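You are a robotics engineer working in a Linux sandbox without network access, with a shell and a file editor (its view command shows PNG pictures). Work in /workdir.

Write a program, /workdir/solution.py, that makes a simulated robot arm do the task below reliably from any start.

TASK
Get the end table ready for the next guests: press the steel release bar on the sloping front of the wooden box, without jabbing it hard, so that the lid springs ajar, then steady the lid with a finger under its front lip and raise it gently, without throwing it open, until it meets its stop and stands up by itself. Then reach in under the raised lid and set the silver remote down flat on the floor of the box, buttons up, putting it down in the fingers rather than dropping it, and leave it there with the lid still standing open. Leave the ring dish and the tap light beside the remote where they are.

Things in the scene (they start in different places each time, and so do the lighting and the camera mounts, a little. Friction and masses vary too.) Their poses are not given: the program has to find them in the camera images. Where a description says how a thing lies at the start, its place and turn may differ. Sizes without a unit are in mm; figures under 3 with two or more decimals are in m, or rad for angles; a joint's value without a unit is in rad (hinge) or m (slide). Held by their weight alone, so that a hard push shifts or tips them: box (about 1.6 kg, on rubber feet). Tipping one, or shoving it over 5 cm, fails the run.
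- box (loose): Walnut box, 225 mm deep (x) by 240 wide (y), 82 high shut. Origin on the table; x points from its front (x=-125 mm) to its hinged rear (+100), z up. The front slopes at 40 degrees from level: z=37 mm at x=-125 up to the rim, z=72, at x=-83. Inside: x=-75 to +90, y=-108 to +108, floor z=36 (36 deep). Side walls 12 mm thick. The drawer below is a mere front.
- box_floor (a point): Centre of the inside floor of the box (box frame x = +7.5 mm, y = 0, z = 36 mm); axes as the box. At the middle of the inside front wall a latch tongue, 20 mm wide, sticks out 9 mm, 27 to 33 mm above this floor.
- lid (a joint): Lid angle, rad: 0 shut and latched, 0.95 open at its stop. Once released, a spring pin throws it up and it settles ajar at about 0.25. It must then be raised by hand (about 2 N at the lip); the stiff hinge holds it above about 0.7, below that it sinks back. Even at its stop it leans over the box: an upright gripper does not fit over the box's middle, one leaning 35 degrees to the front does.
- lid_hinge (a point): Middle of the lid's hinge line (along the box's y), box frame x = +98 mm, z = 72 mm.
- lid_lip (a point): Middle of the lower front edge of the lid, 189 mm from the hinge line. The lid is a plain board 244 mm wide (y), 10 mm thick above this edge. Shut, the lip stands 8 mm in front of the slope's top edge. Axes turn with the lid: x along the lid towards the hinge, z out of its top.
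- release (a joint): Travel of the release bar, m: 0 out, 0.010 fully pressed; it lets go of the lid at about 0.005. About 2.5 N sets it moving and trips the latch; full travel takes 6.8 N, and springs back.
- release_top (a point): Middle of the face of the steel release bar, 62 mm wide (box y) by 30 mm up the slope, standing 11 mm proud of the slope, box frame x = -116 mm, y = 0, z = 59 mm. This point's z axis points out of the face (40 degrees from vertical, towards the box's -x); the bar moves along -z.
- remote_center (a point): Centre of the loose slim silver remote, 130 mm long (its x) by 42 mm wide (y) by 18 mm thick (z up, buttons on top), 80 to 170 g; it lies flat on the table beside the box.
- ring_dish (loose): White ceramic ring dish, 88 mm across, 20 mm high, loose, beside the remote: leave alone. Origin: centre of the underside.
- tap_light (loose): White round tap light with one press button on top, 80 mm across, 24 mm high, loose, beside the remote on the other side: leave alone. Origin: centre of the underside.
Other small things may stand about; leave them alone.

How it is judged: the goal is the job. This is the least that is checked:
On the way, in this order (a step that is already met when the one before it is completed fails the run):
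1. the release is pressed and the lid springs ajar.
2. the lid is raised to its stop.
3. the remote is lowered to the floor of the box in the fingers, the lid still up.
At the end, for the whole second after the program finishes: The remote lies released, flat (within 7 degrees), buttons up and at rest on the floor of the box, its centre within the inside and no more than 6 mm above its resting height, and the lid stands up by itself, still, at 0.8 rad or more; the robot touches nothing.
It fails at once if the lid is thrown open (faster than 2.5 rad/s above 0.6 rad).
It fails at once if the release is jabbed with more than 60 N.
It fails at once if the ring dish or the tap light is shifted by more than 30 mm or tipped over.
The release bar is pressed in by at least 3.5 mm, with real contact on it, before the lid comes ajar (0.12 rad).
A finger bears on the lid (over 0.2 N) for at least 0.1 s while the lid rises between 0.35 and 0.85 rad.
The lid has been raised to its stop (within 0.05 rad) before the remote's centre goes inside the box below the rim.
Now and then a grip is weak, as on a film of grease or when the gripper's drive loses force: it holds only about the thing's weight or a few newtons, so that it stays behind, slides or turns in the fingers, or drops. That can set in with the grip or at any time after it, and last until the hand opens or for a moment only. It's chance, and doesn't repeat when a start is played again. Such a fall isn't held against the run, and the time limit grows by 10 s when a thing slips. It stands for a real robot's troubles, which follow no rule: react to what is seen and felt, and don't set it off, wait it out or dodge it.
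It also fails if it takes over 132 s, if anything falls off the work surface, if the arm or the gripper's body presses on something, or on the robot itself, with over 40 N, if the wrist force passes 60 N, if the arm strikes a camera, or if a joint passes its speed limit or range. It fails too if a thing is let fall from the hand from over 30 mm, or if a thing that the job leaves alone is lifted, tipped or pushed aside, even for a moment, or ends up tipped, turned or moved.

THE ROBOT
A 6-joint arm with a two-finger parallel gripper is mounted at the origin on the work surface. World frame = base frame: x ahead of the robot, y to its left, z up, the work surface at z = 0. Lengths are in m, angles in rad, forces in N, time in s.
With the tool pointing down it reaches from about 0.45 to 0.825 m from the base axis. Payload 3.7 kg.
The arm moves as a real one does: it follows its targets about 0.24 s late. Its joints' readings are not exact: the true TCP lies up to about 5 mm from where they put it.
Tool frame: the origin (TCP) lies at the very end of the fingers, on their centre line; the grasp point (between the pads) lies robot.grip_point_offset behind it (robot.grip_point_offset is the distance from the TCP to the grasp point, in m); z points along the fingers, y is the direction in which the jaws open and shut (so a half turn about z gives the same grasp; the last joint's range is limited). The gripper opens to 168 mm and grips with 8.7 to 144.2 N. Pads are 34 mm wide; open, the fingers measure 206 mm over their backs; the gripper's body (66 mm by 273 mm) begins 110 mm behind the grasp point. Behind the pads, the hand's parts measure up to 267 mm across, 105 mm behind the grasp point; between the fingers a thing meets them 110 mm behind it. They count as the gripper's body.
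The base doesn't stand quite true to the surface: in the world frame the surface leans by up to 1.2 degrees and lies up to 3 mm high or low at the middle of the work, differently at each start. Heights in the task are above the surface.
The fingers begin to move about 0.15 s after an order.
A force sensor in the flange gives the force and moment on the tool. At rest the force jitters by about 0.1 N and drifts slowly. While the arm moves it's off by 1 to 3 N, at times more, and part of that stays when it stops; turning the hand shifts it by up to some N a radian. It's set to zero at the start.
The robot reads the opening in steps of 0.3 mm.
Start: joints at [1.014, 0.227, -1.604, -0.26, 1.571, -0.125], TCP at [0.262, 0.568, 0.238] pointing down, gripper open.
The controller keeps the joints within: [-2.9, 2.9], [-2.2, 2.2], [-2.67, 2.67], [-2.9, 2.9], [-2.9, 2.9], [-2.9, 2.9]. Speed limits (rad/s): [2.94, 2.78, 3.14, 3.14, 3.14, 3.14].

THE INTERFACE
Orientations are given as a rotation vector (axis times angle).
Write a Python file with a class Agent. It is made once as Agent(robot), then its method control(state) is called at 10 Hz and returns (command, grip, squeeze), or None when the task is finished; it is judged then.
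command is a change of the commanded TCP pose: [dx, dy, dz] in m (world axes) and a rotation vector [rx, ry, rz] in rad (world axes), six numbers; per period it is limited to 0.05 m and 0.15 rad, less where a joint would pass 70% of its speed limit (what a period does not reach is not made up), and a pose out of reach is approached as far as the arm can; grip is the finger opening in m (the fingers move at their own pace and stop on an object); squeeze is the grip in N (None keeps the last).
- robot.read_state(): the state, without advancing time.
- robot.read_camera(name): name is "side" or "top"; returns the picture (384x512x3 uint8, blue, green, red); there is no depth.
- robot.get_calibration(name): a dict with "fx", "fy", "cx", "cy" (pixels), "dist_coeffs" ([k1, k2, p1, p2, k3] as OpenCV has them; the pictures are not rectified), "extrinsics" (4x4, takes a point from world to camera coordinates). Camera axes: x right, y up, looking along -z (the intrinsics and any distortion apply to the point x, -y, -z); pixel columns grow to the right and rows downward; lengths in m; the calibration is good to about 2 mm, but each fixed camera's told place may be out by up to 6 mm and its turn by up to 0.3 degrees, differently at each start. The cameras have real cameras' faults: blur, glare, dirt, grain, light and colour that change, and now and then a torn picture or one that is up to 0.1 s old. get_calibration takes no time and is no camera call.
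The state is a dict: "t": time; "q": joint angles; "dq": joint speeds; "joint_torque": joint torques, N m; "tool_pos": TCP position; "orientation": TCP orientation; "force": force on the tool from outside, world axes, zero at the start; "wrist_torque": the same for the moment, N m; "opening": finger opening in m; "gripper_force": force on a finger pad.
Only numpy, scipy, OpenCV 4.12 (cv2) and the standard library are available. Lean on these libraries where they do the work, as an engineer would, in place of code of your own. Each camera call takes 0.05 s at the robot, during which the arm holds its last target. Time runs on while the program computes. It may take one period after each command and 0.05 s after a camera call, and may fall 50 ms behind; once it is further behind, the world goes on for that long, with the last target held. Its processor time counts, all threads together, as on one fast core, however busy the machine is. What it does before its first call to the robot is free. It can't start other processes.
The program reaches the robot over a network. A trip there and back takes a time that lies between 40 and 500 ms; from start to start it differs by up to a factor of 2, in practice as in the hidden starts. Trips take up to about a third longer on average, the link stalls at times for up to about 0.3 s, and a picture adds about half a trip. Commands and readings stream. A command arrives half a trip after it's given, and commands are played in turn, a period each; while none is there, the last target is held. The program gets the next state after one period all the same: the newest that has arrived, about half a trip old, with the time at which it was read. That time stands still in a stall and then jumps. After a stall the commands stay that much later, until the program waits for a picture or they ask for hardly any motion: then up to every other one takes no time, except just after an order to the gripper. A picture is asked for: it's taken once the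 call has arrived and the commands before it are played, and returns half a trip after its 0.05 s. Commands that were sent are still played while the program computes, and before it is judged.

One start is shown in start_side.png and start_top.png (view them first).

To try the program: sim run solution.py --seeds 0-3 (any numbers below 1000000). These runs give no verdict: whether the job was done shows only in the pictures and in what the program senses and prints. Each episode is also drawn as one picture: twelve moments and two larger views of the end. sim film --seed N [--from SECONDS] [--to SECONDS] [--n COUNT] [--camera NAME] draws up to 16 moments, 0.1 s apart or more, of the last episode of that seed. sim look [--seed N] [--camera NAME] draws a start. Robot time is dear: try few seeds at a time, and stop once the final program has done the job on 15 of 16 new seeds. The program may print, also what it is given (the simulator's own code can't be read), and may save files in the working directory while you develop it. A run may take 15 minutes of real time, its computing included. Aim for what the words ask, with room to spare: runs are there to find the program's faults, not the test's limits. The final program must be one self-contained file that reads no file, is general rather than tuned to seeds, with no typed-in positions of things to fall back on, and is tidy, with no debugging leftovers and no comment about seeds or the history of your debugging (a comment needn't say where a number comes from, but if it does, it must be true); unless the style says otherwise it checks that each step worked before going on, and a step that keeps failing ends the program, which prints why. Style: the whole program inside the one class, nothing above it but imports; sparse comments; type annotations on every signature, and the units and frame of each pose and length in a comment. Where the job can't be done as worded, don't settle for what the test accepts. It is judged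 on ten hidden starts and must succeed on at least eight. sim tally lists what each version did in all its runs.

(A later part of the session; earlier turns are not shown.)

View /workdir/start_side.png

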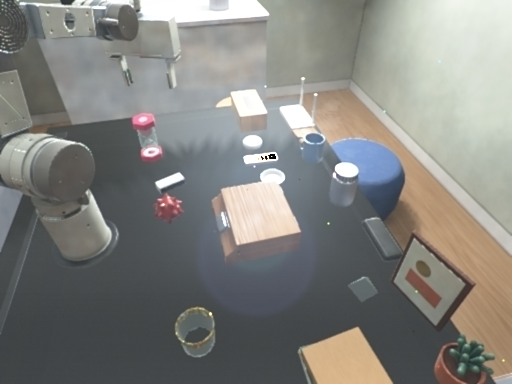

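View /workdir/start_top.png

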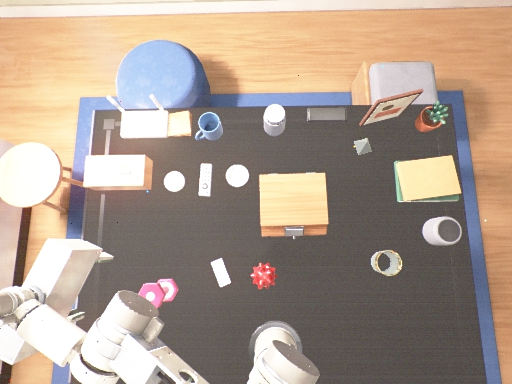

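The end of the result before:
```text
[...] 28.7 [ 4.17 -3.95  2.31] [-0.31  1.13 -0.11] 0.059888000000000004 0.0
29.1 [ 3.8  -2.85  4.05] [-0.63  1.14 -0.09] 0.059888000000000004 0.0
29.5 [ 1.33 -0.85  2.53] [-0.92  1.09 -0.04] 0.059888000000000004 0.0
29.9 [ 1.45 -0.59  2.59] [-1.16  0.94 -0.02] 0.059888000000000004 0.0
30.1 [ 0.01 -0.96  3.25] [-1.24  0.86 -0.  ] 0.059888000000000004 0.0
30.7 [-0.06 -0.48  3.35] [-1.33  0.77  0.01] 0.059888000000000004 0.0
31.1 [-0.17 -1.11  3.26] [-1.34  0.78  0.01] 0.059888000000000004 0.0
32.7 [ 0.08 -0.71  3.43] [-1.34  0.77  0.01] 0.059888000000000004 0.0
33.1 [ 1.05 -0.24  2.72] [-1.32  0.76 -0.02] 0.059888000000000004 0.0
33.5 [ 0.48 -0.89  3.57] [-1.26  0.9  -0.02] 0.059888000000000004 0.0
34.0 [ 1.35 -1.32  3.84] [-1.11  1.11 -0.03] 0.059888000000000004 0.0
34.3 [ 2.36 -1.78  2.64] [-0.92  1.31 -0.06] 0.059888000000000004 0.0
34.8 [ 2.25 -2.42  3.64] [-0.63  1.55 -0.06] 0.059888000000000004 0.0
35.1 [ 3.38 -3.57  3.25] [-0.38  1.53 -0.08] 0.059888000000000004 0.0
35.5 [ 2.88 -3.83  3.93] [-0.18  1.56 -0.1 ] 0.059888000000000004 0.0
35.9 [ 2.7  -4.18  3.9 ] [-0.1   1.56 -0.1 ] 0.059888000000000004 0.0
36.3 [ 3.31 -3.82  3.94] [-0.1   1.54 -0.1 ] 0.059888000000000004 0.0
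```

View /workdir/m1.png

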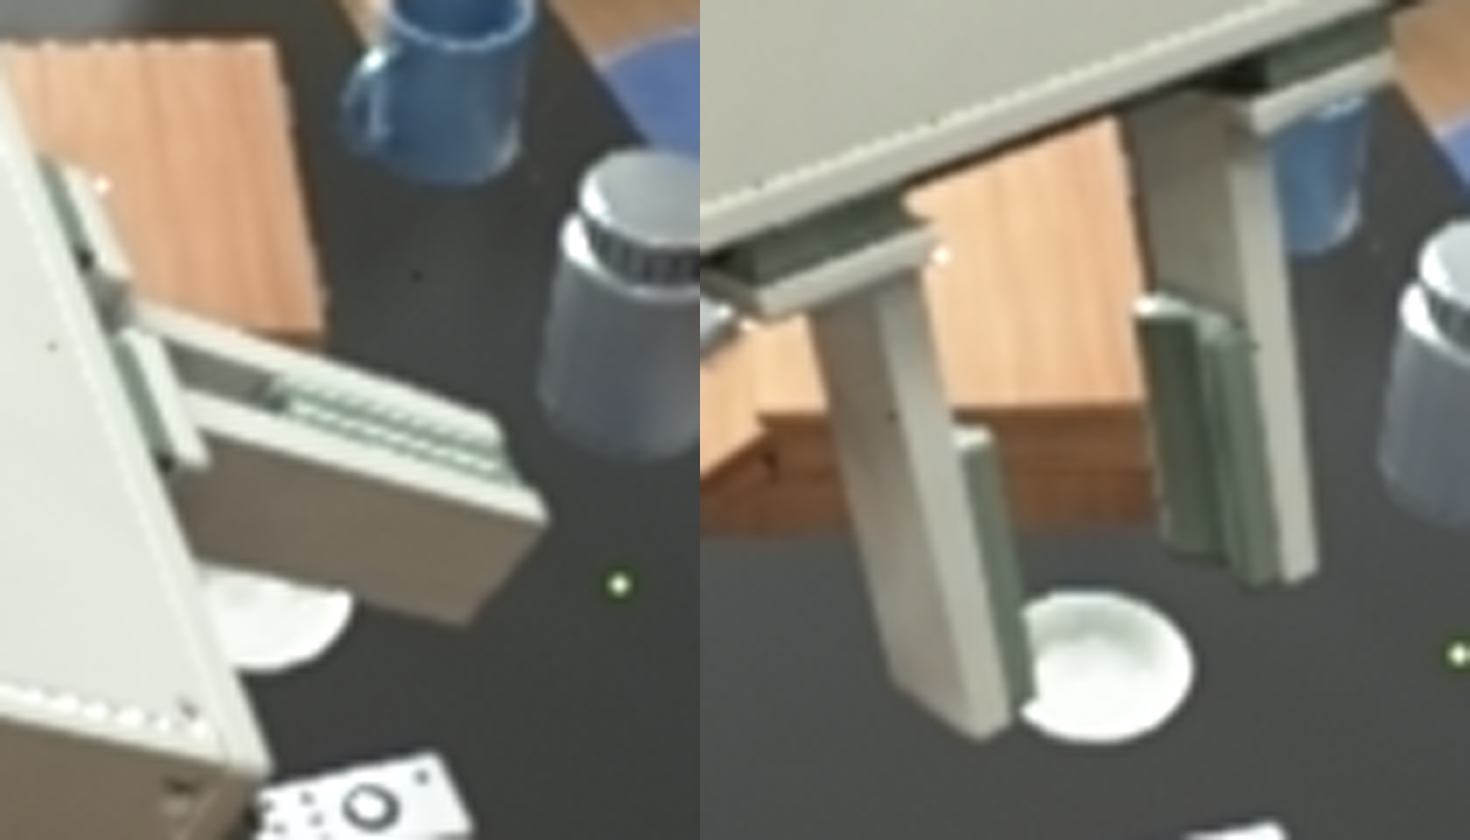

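```bash
cd /workdir; cat > dev/cap.py <<'E'
import numpy as np, pickle, os
class Agent:
    def __init__(s, robot): s.r=robot
    def control(s,st):
        cal={n:s.r.get_calibration(n) for n in('side','top')}
        im={n:[s.r.read_camera(n) for i in range(2)] for n in('side','top')}
        k=0
        while os.path.exists(f'/workdir/data/cap{k}.pkl'): k+=1
        pickle.dump((cal,im),open(f'/workdir/data/cap{k}.pkl','wb')); print(k)
        return None
E
sim run dev/cap.py --seeds 0-19 | grep -v -e peaks -e printed -e drawn | paste - -; ls data
```

```text
seed 0: ran (3.58 s)	    0
seed 1: ran (4.02 s)	    3
seed 2: ran (3.33 s)	    1
seed 3: ran (3.98 s)	    2
seed 4: ran (3.52 s)	    4
seed 5: ran (3.06 s)	    5
seed 6: ran (3.89 s)	    6
seed 7: ran (3.88 s)	    7
seed 8: ran (3.03 s)	    8
seed 9: ran (3.32 s)	    9
seed 10: ran (3.05 s)	    10
seed 11: ran (4.27 s)	    11
seed 12: ran (3.63 s)	    12
seed 13: ran (3.0 s)	    13
seed 14: ran (3.11 s)	    14
seed 15: ran (3.58 s)	    15
seed 16: ran (2.99 s)	    16
seed 17: ran (3.58 s)	    17
seed 18: ran (3.97 s)	    18
seed 19: ran (3.28 s)	    19
20 run	
cap0.pkl
cap1.pkl
cap10.pkl
cap11.pkl
cap12.pkl
cap13.pkl
cap14.pkl
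cap15.pkl
cap16.pkl
cap17.pkl
cap18.pkl
cap19.pkl
cap2.pkl
cap3.pkl
cap4.pkl
cap5.pkl
cap6.pkl
cap7.pkl
cap8.pkl
cap9.pkl
probe1.pkl
```

```bash
cd /workdir; cd data; mv cap3.pkl t; mv cap2.pkl cap3.pkl; mv cap1.pkl cap2.pkl; mv t cap1.pkl; cd ..; cat > dev/v2.py <<'E'
import pickle,numpy as np,cv2
def proj(c,P):
    E=c['extrinsics'];X=(P@E[:3,:3].T+E[:3,3])*[1,-1,-1]
    K=np.array([[c['fx'],0,c['cx']],[0,c['fy'],c['cy']],[0,0,1]])
    return cv2.projectPoints(X.reshape(-1,3),np.zeros(3),np.zeros(3),K,c['dist_coeffs'])[0].reshape(P.shape[:-1]+(2,))
if __name__=='__main__':
  x,y=np.meshgrid(np.arange(.9,.3,-.002),np.arange(.5,-.5,-.002),indexing='ij')
  P=np.stack([x,y,0*x+.02],-1)
  T=[];S=[]
  for k in range(20):
    cal,im=pickle.load(open(f'data/cap{k}.pkl','rb'))
    uv=proj(cal['top'],P).astype('f4'); t=cv2.remap(im['top'][0],uv,None,cv2.INTER_CUBIC); cv2.putText(t,str(k),(5,290),0,.8,(0,255,0),2);T.append(t)
    S.append(cv2.resize(im['side'][0][110:350,150:400],None,fx=1.6,fy=1.6,interpolation=cv2.INTER_CUBIC))
  cv2.imwrite('m1.png',np.vstack([np.hstack(T[i:i+4]) for i in range(0,20,4)]))
  cv2.imwrite('m2.png',np.vstack([np.hstack(S[i:i+5]) for i in range(0,20,5)]))
E
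python3 dev/v2.py
```

View /workdir/m1.png

View /workdir/m2.png

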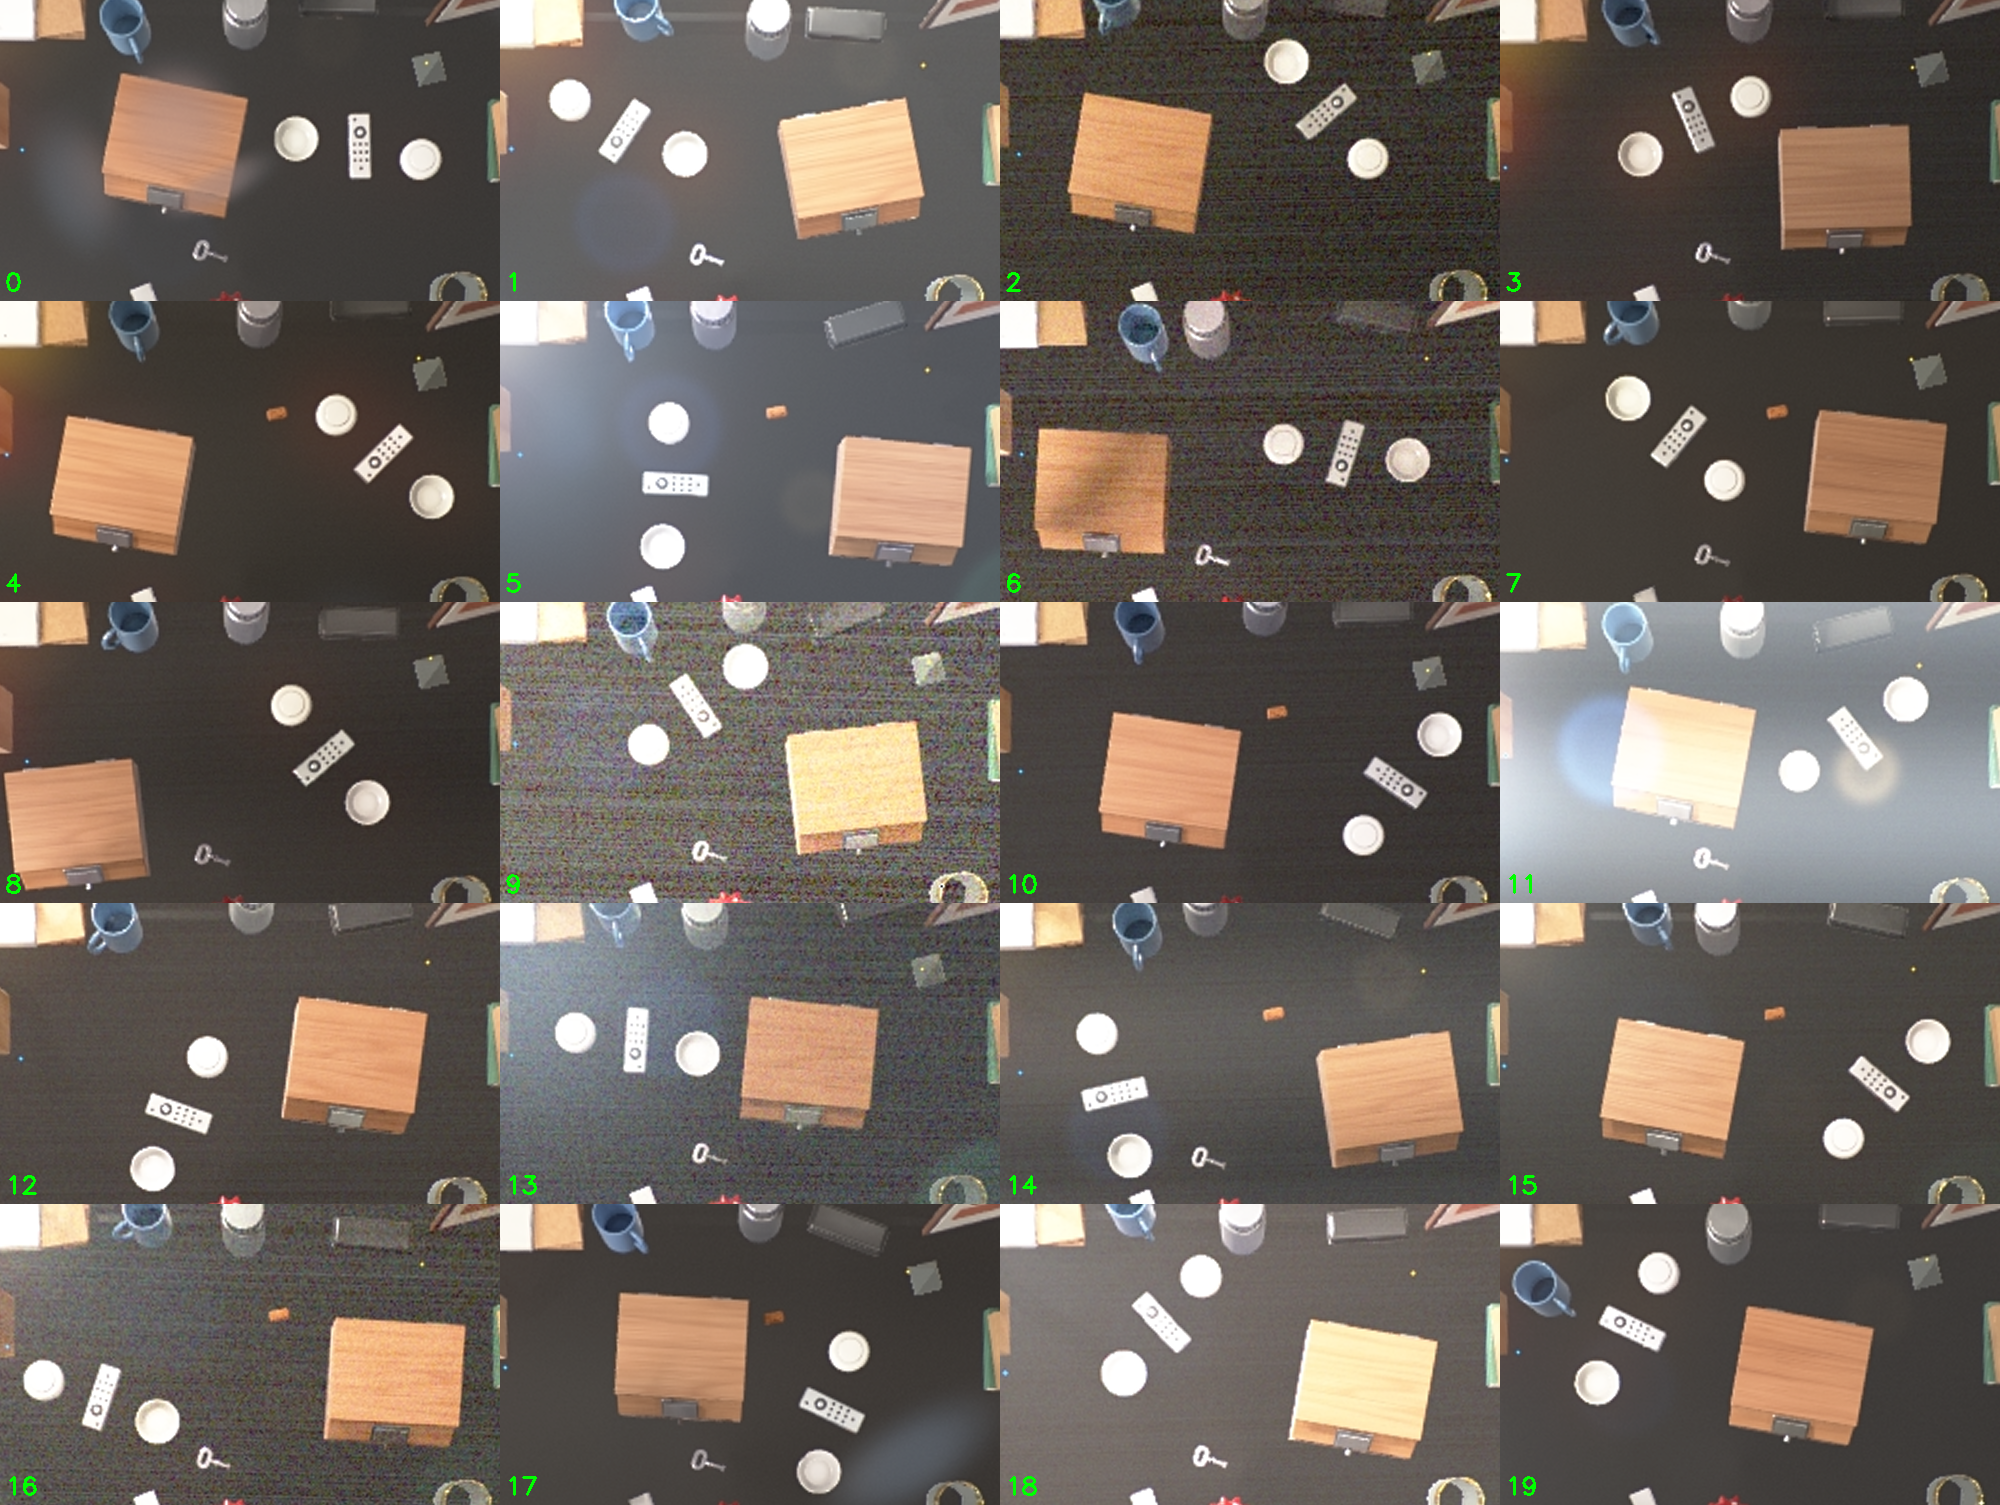

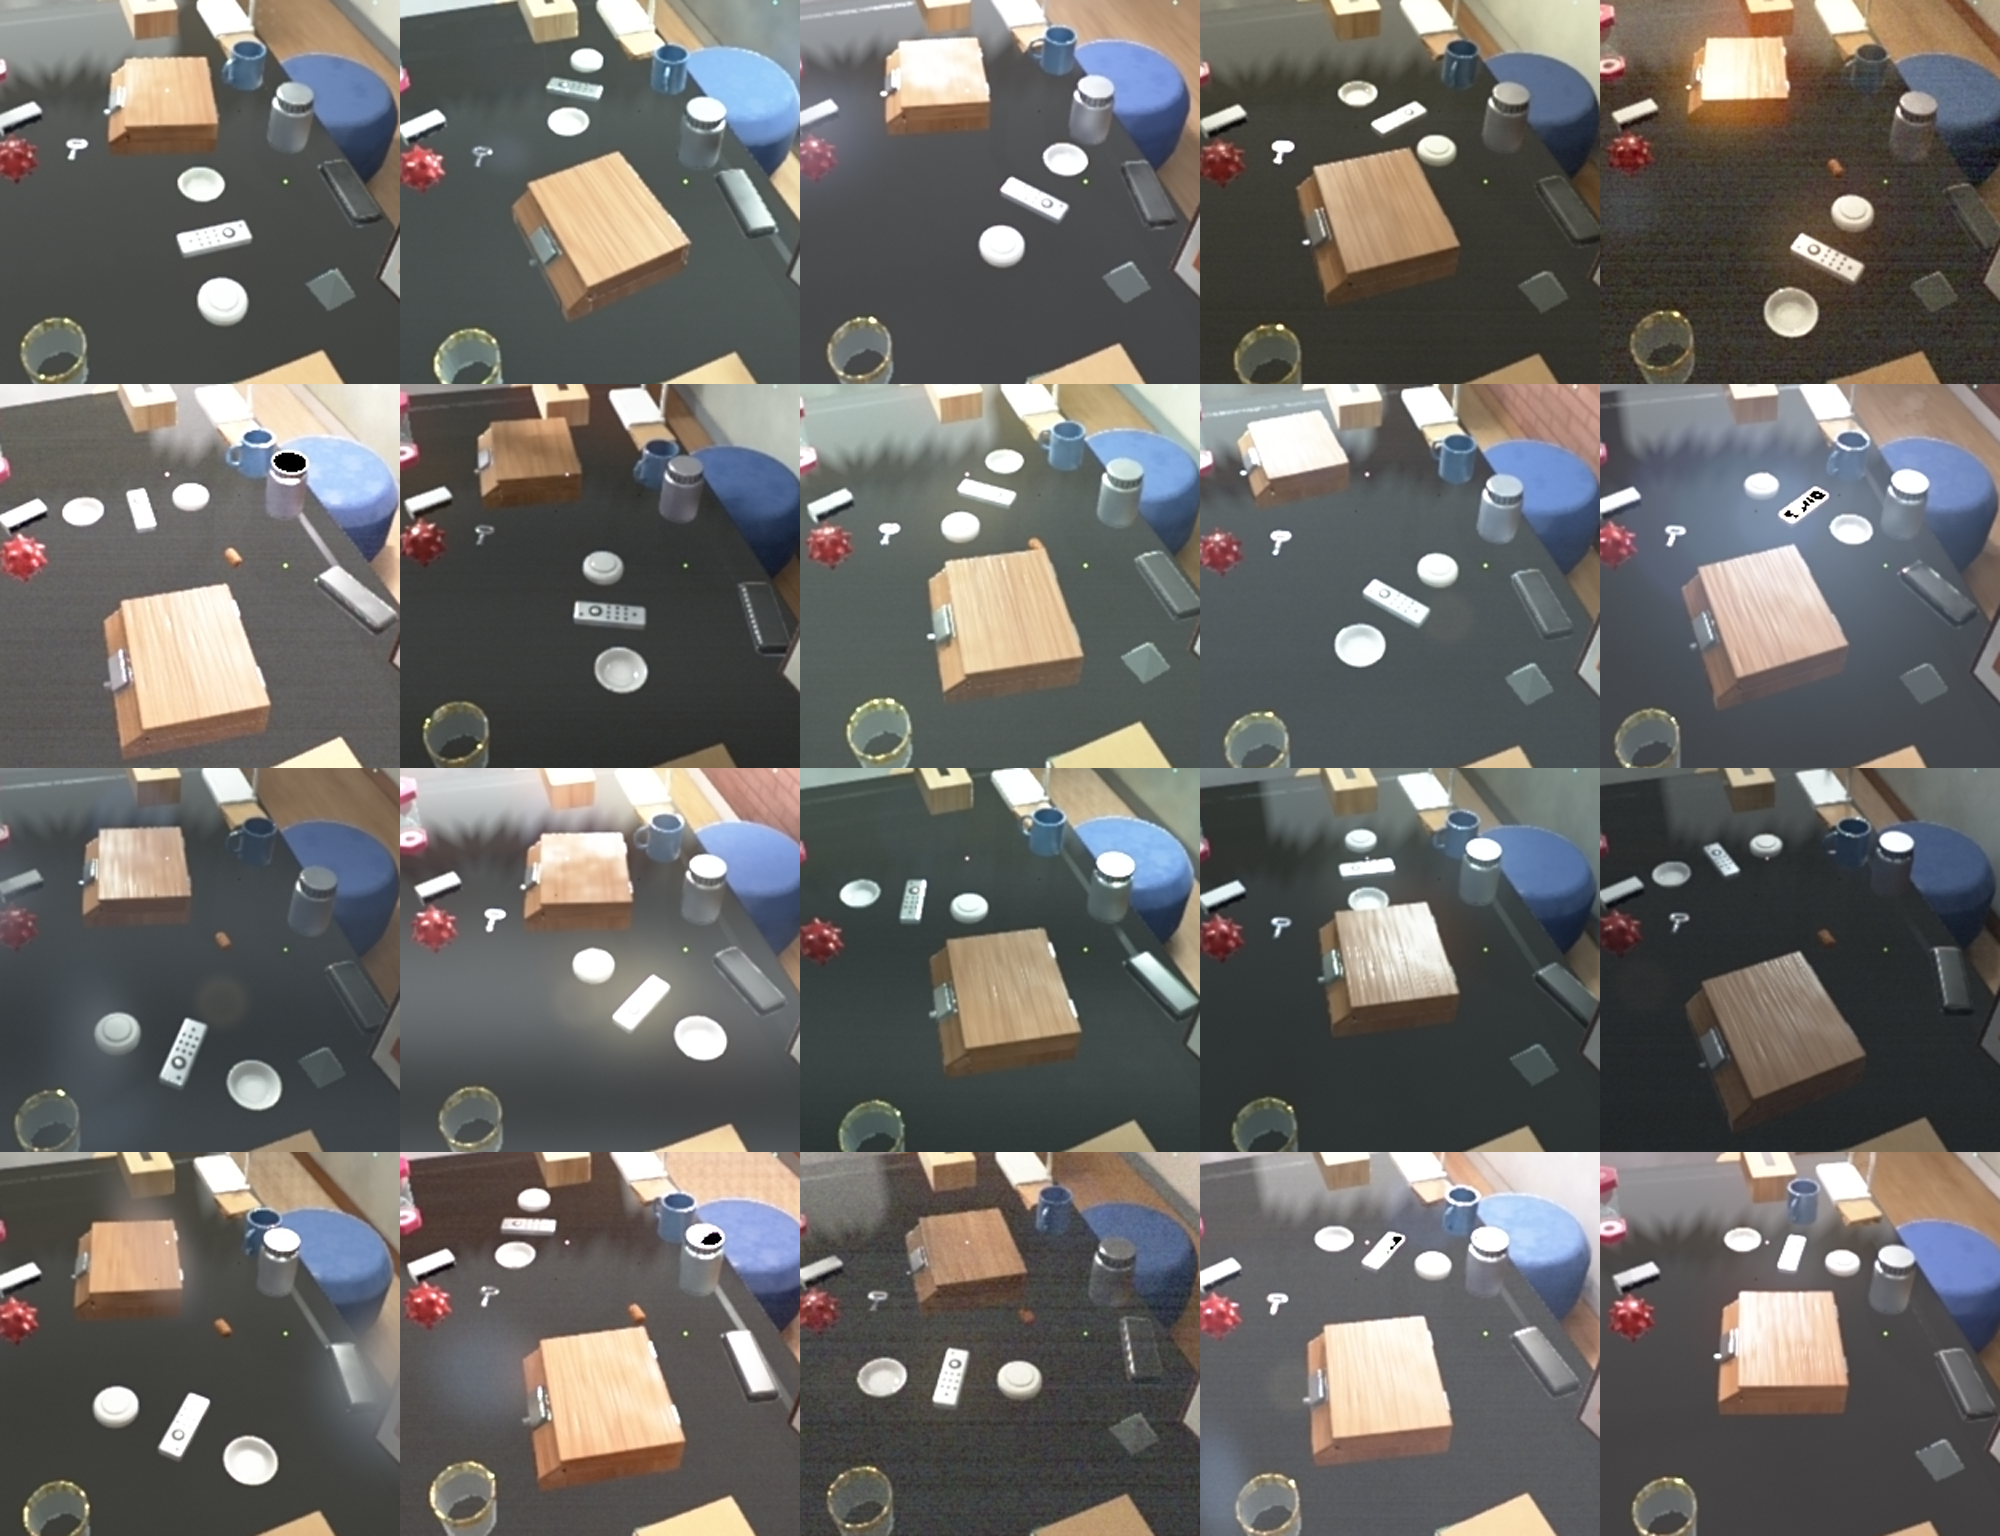

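```bash
cd /workdir; cat > dev/v3.py <<'E'
import pickle,numpy as np,cv2,itertools,sys
sys.path.insert(0,'dev')
from v2 import proj
from scipy.spatial.transform import Rotation as R
cal,log,imgs=pickle.load(open('data/probe1.pkl','rb'))
def fr(q):
    e=lambda a,v:R.from_euler(a,v).as_matrix()
    R1=e('z',q[0]);R2=R1@e('y',q[1]);R3=R2@e('y',-q[2]);R4=R3@e('y',q[3])
    s=np.array([0,0,.30958]);el=s+R2[:,2]*.3346;w1=el+R3[:,2]*.32574;w1b=w1+R1[:,1]*.078;w2=w1b+R4[:,2]*.23016
    return R1,s,el,w1,w1b,w2
out=[]
for k,cam in[(0,'side'),(5,'side'),(3,'side'),(0,'top'),(5,'top'),(1,'top')]:
    n,im,st=[i for i in imgs if i[0]==cam][3+k]
    im=cv2.resize(im,None,fx=2,fy=2,interpolation=cv2.INTER_CUBIC)
    def line(P,c):
        uv=(proj(cal[cam],np.array(P))+.5)*2-.5; cv2.polylines(im,[(uv*16).astype('i4')],False,c,1,cv2.LINE_AA,4)
    R1,s,el,w1,w1b,w2=fr(st['q']); p=st['tool_pos'];O=R.from_rotvec(st['orientation']).as_matrix()
    line([[0,0,0],s,el,w1,w1b,w2,p],(0,0,255))
    t=np.linspace(0,6.3,40)[:,None]
    for z in(0,.1,.2): line(np.c_[.065*np.cos(t),.065*np.sin(t),0*t+z],(0,255,0))
    for c,r in((w1,.05),(s,.07)):
      for y in(-.1,0,.1): line(c+R1[:,1]*y+r*(np.cos(t)*R1[:,0]+np.sin(t)*R1[:,2]),(255,255,0))
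    def box(lo,hi):
        V=np.array(list(itertools.product(*zip(lo,hi))))@O.T+p
        for i in range(8):
            for b in(1,2,4):
                if not i&b: line([V[i],V[i|b]],(0,255,255))
    box((-.033,-.1365,-.24),(.033,.1365,-.1215))
    o=st['opening']/2
    box((-.017,o,-.11),(.017,o+.019,0));box((-.017,-o-.019,-.11),(.017,-o,0))
    out.append(im[:,:800] if cam=='side' else im[:,224:])
cv2.imwrite('m1.png',np.vstack([np.hstack(out[:3])[:620],np.hstack(out[3:])[150:]]))
E
python3 dev/v3.py
```

View /workdir/m1.png

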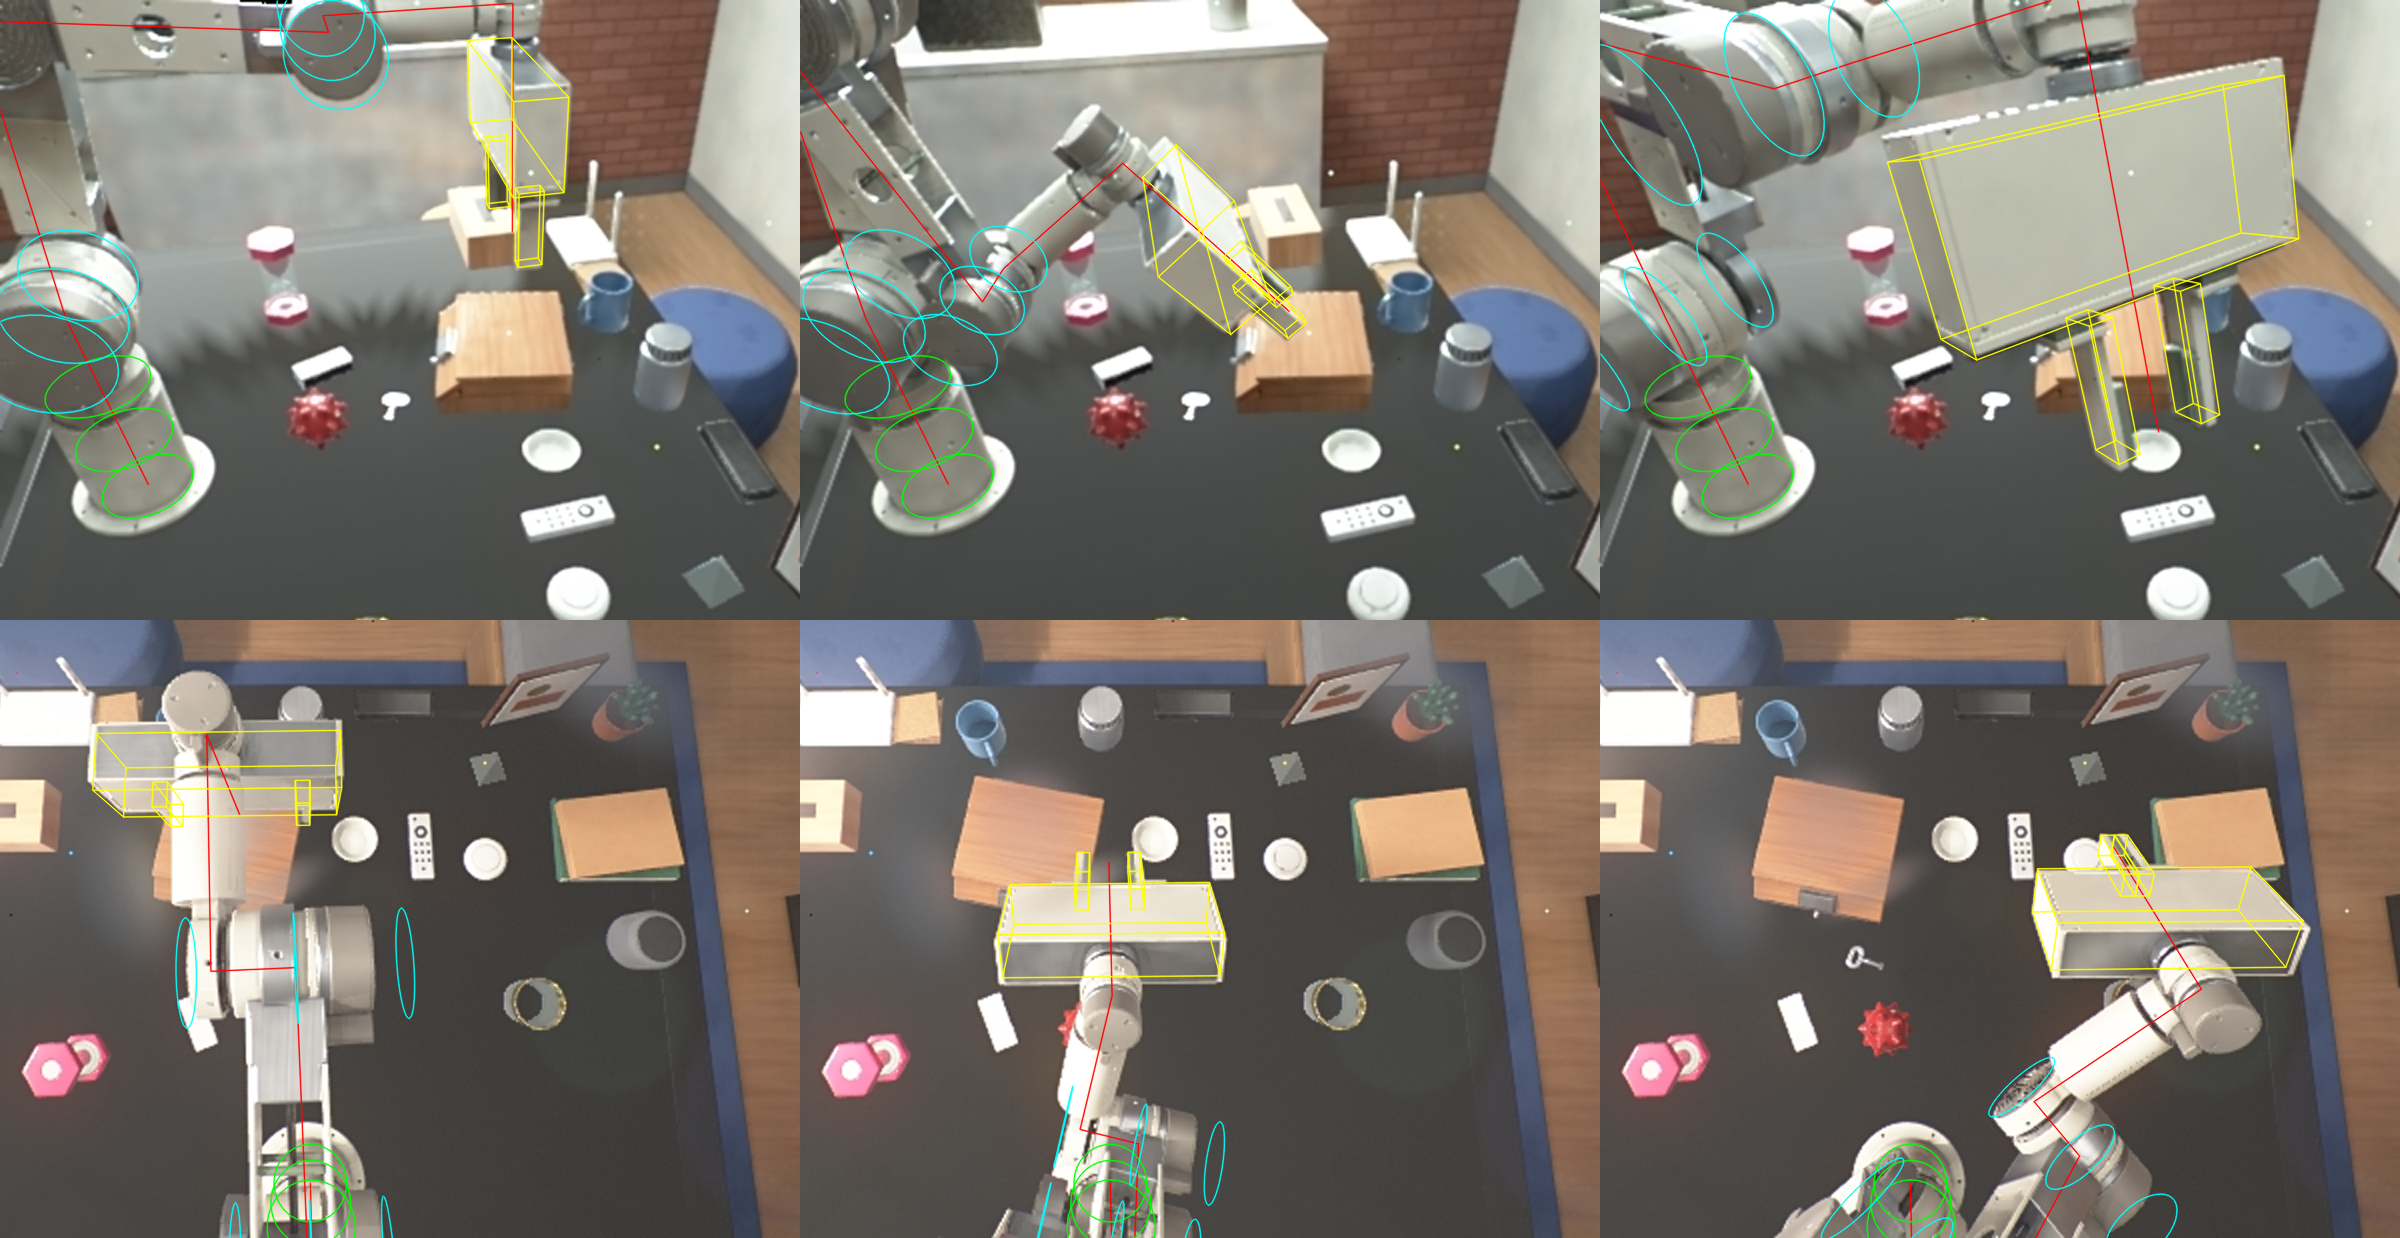

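```bash
cd /workdir; cat > dev/v4.py <<'E'
import pickle,numpy as np,cv2
for k in range(20):
    cal,im=pickle.load(open(f'data/cap{k}.pkl','rb'))
    o=[]
    for n in im:
        a,b=[cv2.cvtColor(i,cv2.COLOR_BGR2GRAY).astype('f4') for i in im[n]]
        s=[cv2.phaseCorrelate(a[r:r+96].copy(),b[r:r+96].copy())[0][0] for r in range(0,384,96)]
        o.append(f"{n} {np.round(s,1)} mean {a.mean():.0f} {b.mean():.0f} sd {np.std(a-b):.1f} black {(im[n][0].max(2)<10).sum()}")
    print(k,*o)
L=lambda k,n:pickle.load(open(f'data/cap{k}.pkl','rb'))[1][n][0]
print(L(9,'side')[178:192,264:284,1])
z=lambda a:cv2.resize(a,None,fx=6,fy=6,interpolation=cv2.INTER_CUBIC)
cv2.imwrite('m1.png',np.vstack([np.hstack([z(L(5,'side')[220:350,205:335]),z(L(12,'side')[195:325,215:345]),z(L(6,'side')[200:330,220:350])]),np.hstack([z(L(3,'top')[130:260,230:360]),z(L(10,'top')[130:260,160:290]),z(L(10,'top')[130:260,290:420])])]))
E
python3 dev/v4.py
```

View /workdir/m1.png

```text
0 side [ 0.  0. -0.  0.] mean 132 132 sd 0.7 black 21 top [-0.  0. -0.  0.] mean 107 107 sd 1.1 black 0
1 side [-0.  0.  0.  0.] mean 140 140 sd 4.0 black 0 top [ 0.  0. -0. -0.] mean 150 150 sd 1.2 black 0
2 side [ 0. -0. -0. -0.] mean 130 130 sd 0.7 black 0 top [ 0. -0.  0. -0.] mean 98 98 sd 10.3 black 0
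3 side [-0.  0. -0.  0.] mean 118 118 sd 1.3 black 1 top [-0.  0. -0.  0.] mean 99 99 sd 2.5 black 0
4 side [-0.  0.  0.  0.] mean 102 102 sd 6.7 black 0 top [-0.  0. -0. -0.] mean 103 104 sd 6.0 black 0
5 side [0. 0. 0. 0.] mean 172 172 sd 2.4 black 189 top [-0. -0.  0. -0.] mean 151 151 sd 0.9 black 0
6 side [-0.  0. -0.  0.] mean 113 113 sd 4.8 black 0 top [-0. -0. -0.  0.] mean 116 116 sd 12.2 black 0
7 side [-0.  0. -0. -0.] mean 157 157 sd 2.1 black 44 top [-0.  0. -0.  0.] mean 99 99 sd 1.4 black 0
8 side [-0. -0. -0.  0.] mean 133 133 sd 1.1 black 34 top [-0.  0.  0. -0.] mean 95 94 sd 8.5 black 0
9 side [ 0.   0.1  0.  -0. ] mean 116 116 sd 0.9 black 63 top [-0.  0. -0. -0.] mean 164 164 sd 18.2 black 1
10 side [ 0. -0. -0.  0.] mean 109 107 sd 12.5 black 0 top [-0. -0.  0. -0.] mean 105 105 sd 2.8 black 0
11 side [-0. -0. -0.  0.] mean 139 139 sd 5.6 black 0 top [-0. -0.  0.  0.] mean 196 197 sd 5.0 black 4
12 side [-0.  0.  0. -0.] mean 119 120 sd 6.8 black 0 top [-0. -0. -0.  0.] mean 128 128 sd 3.4 black 0
13 side [ 0. -0.  0. -0.] mean 100 100 sd 0.8 black 0 top [ 0.1  0.  -0.   0. ] mean 128 128 sd 10.0 black 0
14 side [ 0. -0.  0. -0.] mean 83 83 sd 1.9 black 0 top [ 0.1 -0.   0.   0. ] mean 136 135 sd 21.3 black 0
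15 side [-0.  0.  0. -0.] mean 123 122 sd 3.6 black 2 top [-0. -0. -0.  0.] mean 121 121 sd 2.4 black 0
16 side [-0.  0. -0. -0.] mean 137 137 sd 1.9 black 47 top [ 0.  0. -0.  0.] mean 133 133 sd 10.6 black 0
17 side [ 0.  0. -0.  0.] mean 116 116 sd 6.1 black 0 top [0. 0. 0. 0.] mean 108 110 sd 5.2 black 0
18 side [ 0.  0. -0. -0.] mean 163 163 sd 1.6 black 18 top [-0.  0. -0. -0.] mean 167 167 sd 2.8 black 0
19 side [ 0.  0. -0. -0.] mean 128 128 sd 0.7 black 0 top [-0.  0. -0. -0.] mean 108 108 sd 1.1 black 0
[[145 145 146 146 146 146 146 145 145 143 141 136 142 178 243 255 255 255
    0   0]
 [145 146 146 146 147 146 146 144 143 140 137 142 236 255 255 255 255  43
    0   0]
 [146 146 147 146 147 146 145 143 140 139 156 242 255 255 255 255 255 252
    0   0]
 [146 146 146 146 146 144 142 140 141 185 255 255 255 255 255   0  42 255
  255 255]
 [146 147 146 145 145 142 141 157 227 255 255 255 255 255 255 255  49   0
    0 255]
 [146 146 146 144 140 143 179 255 255 255 255 255 235   0   0 255 255   0
    0   0]
 [146 145 143 139 152 239 255 255 255 255 255 255 255   0   0   0 255 247
  255 255]
 [144 141 138 157 255 255 255 255 255 254 254 255 255 255   0   0   0 255
  255 255]
 [141 146 189 255 255 255 255 255 254 254 255 255 255 255   0 255 255 255
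  255 255]
 [153 239 255 255 255 255 254 254 254 254 255 255  35   0   0 255 255 255
  255 255]
 [255 255 255 255 255 255 254 254 254 254 255 255 255   0   0 255 255 255
  252 189]
 [255 255 255   0  43 255 255 254 255 255 255 255 255   0 255 255 255 243
  171 157]
 [255 255   0   0   0 255 255 255 255 255 255 255 255 255 255 255 212 164
  152 143]
 [255  35   0   0   0   0  36 239 255 234 225 255 255 255 255 184 157 148
  142 140]]
```

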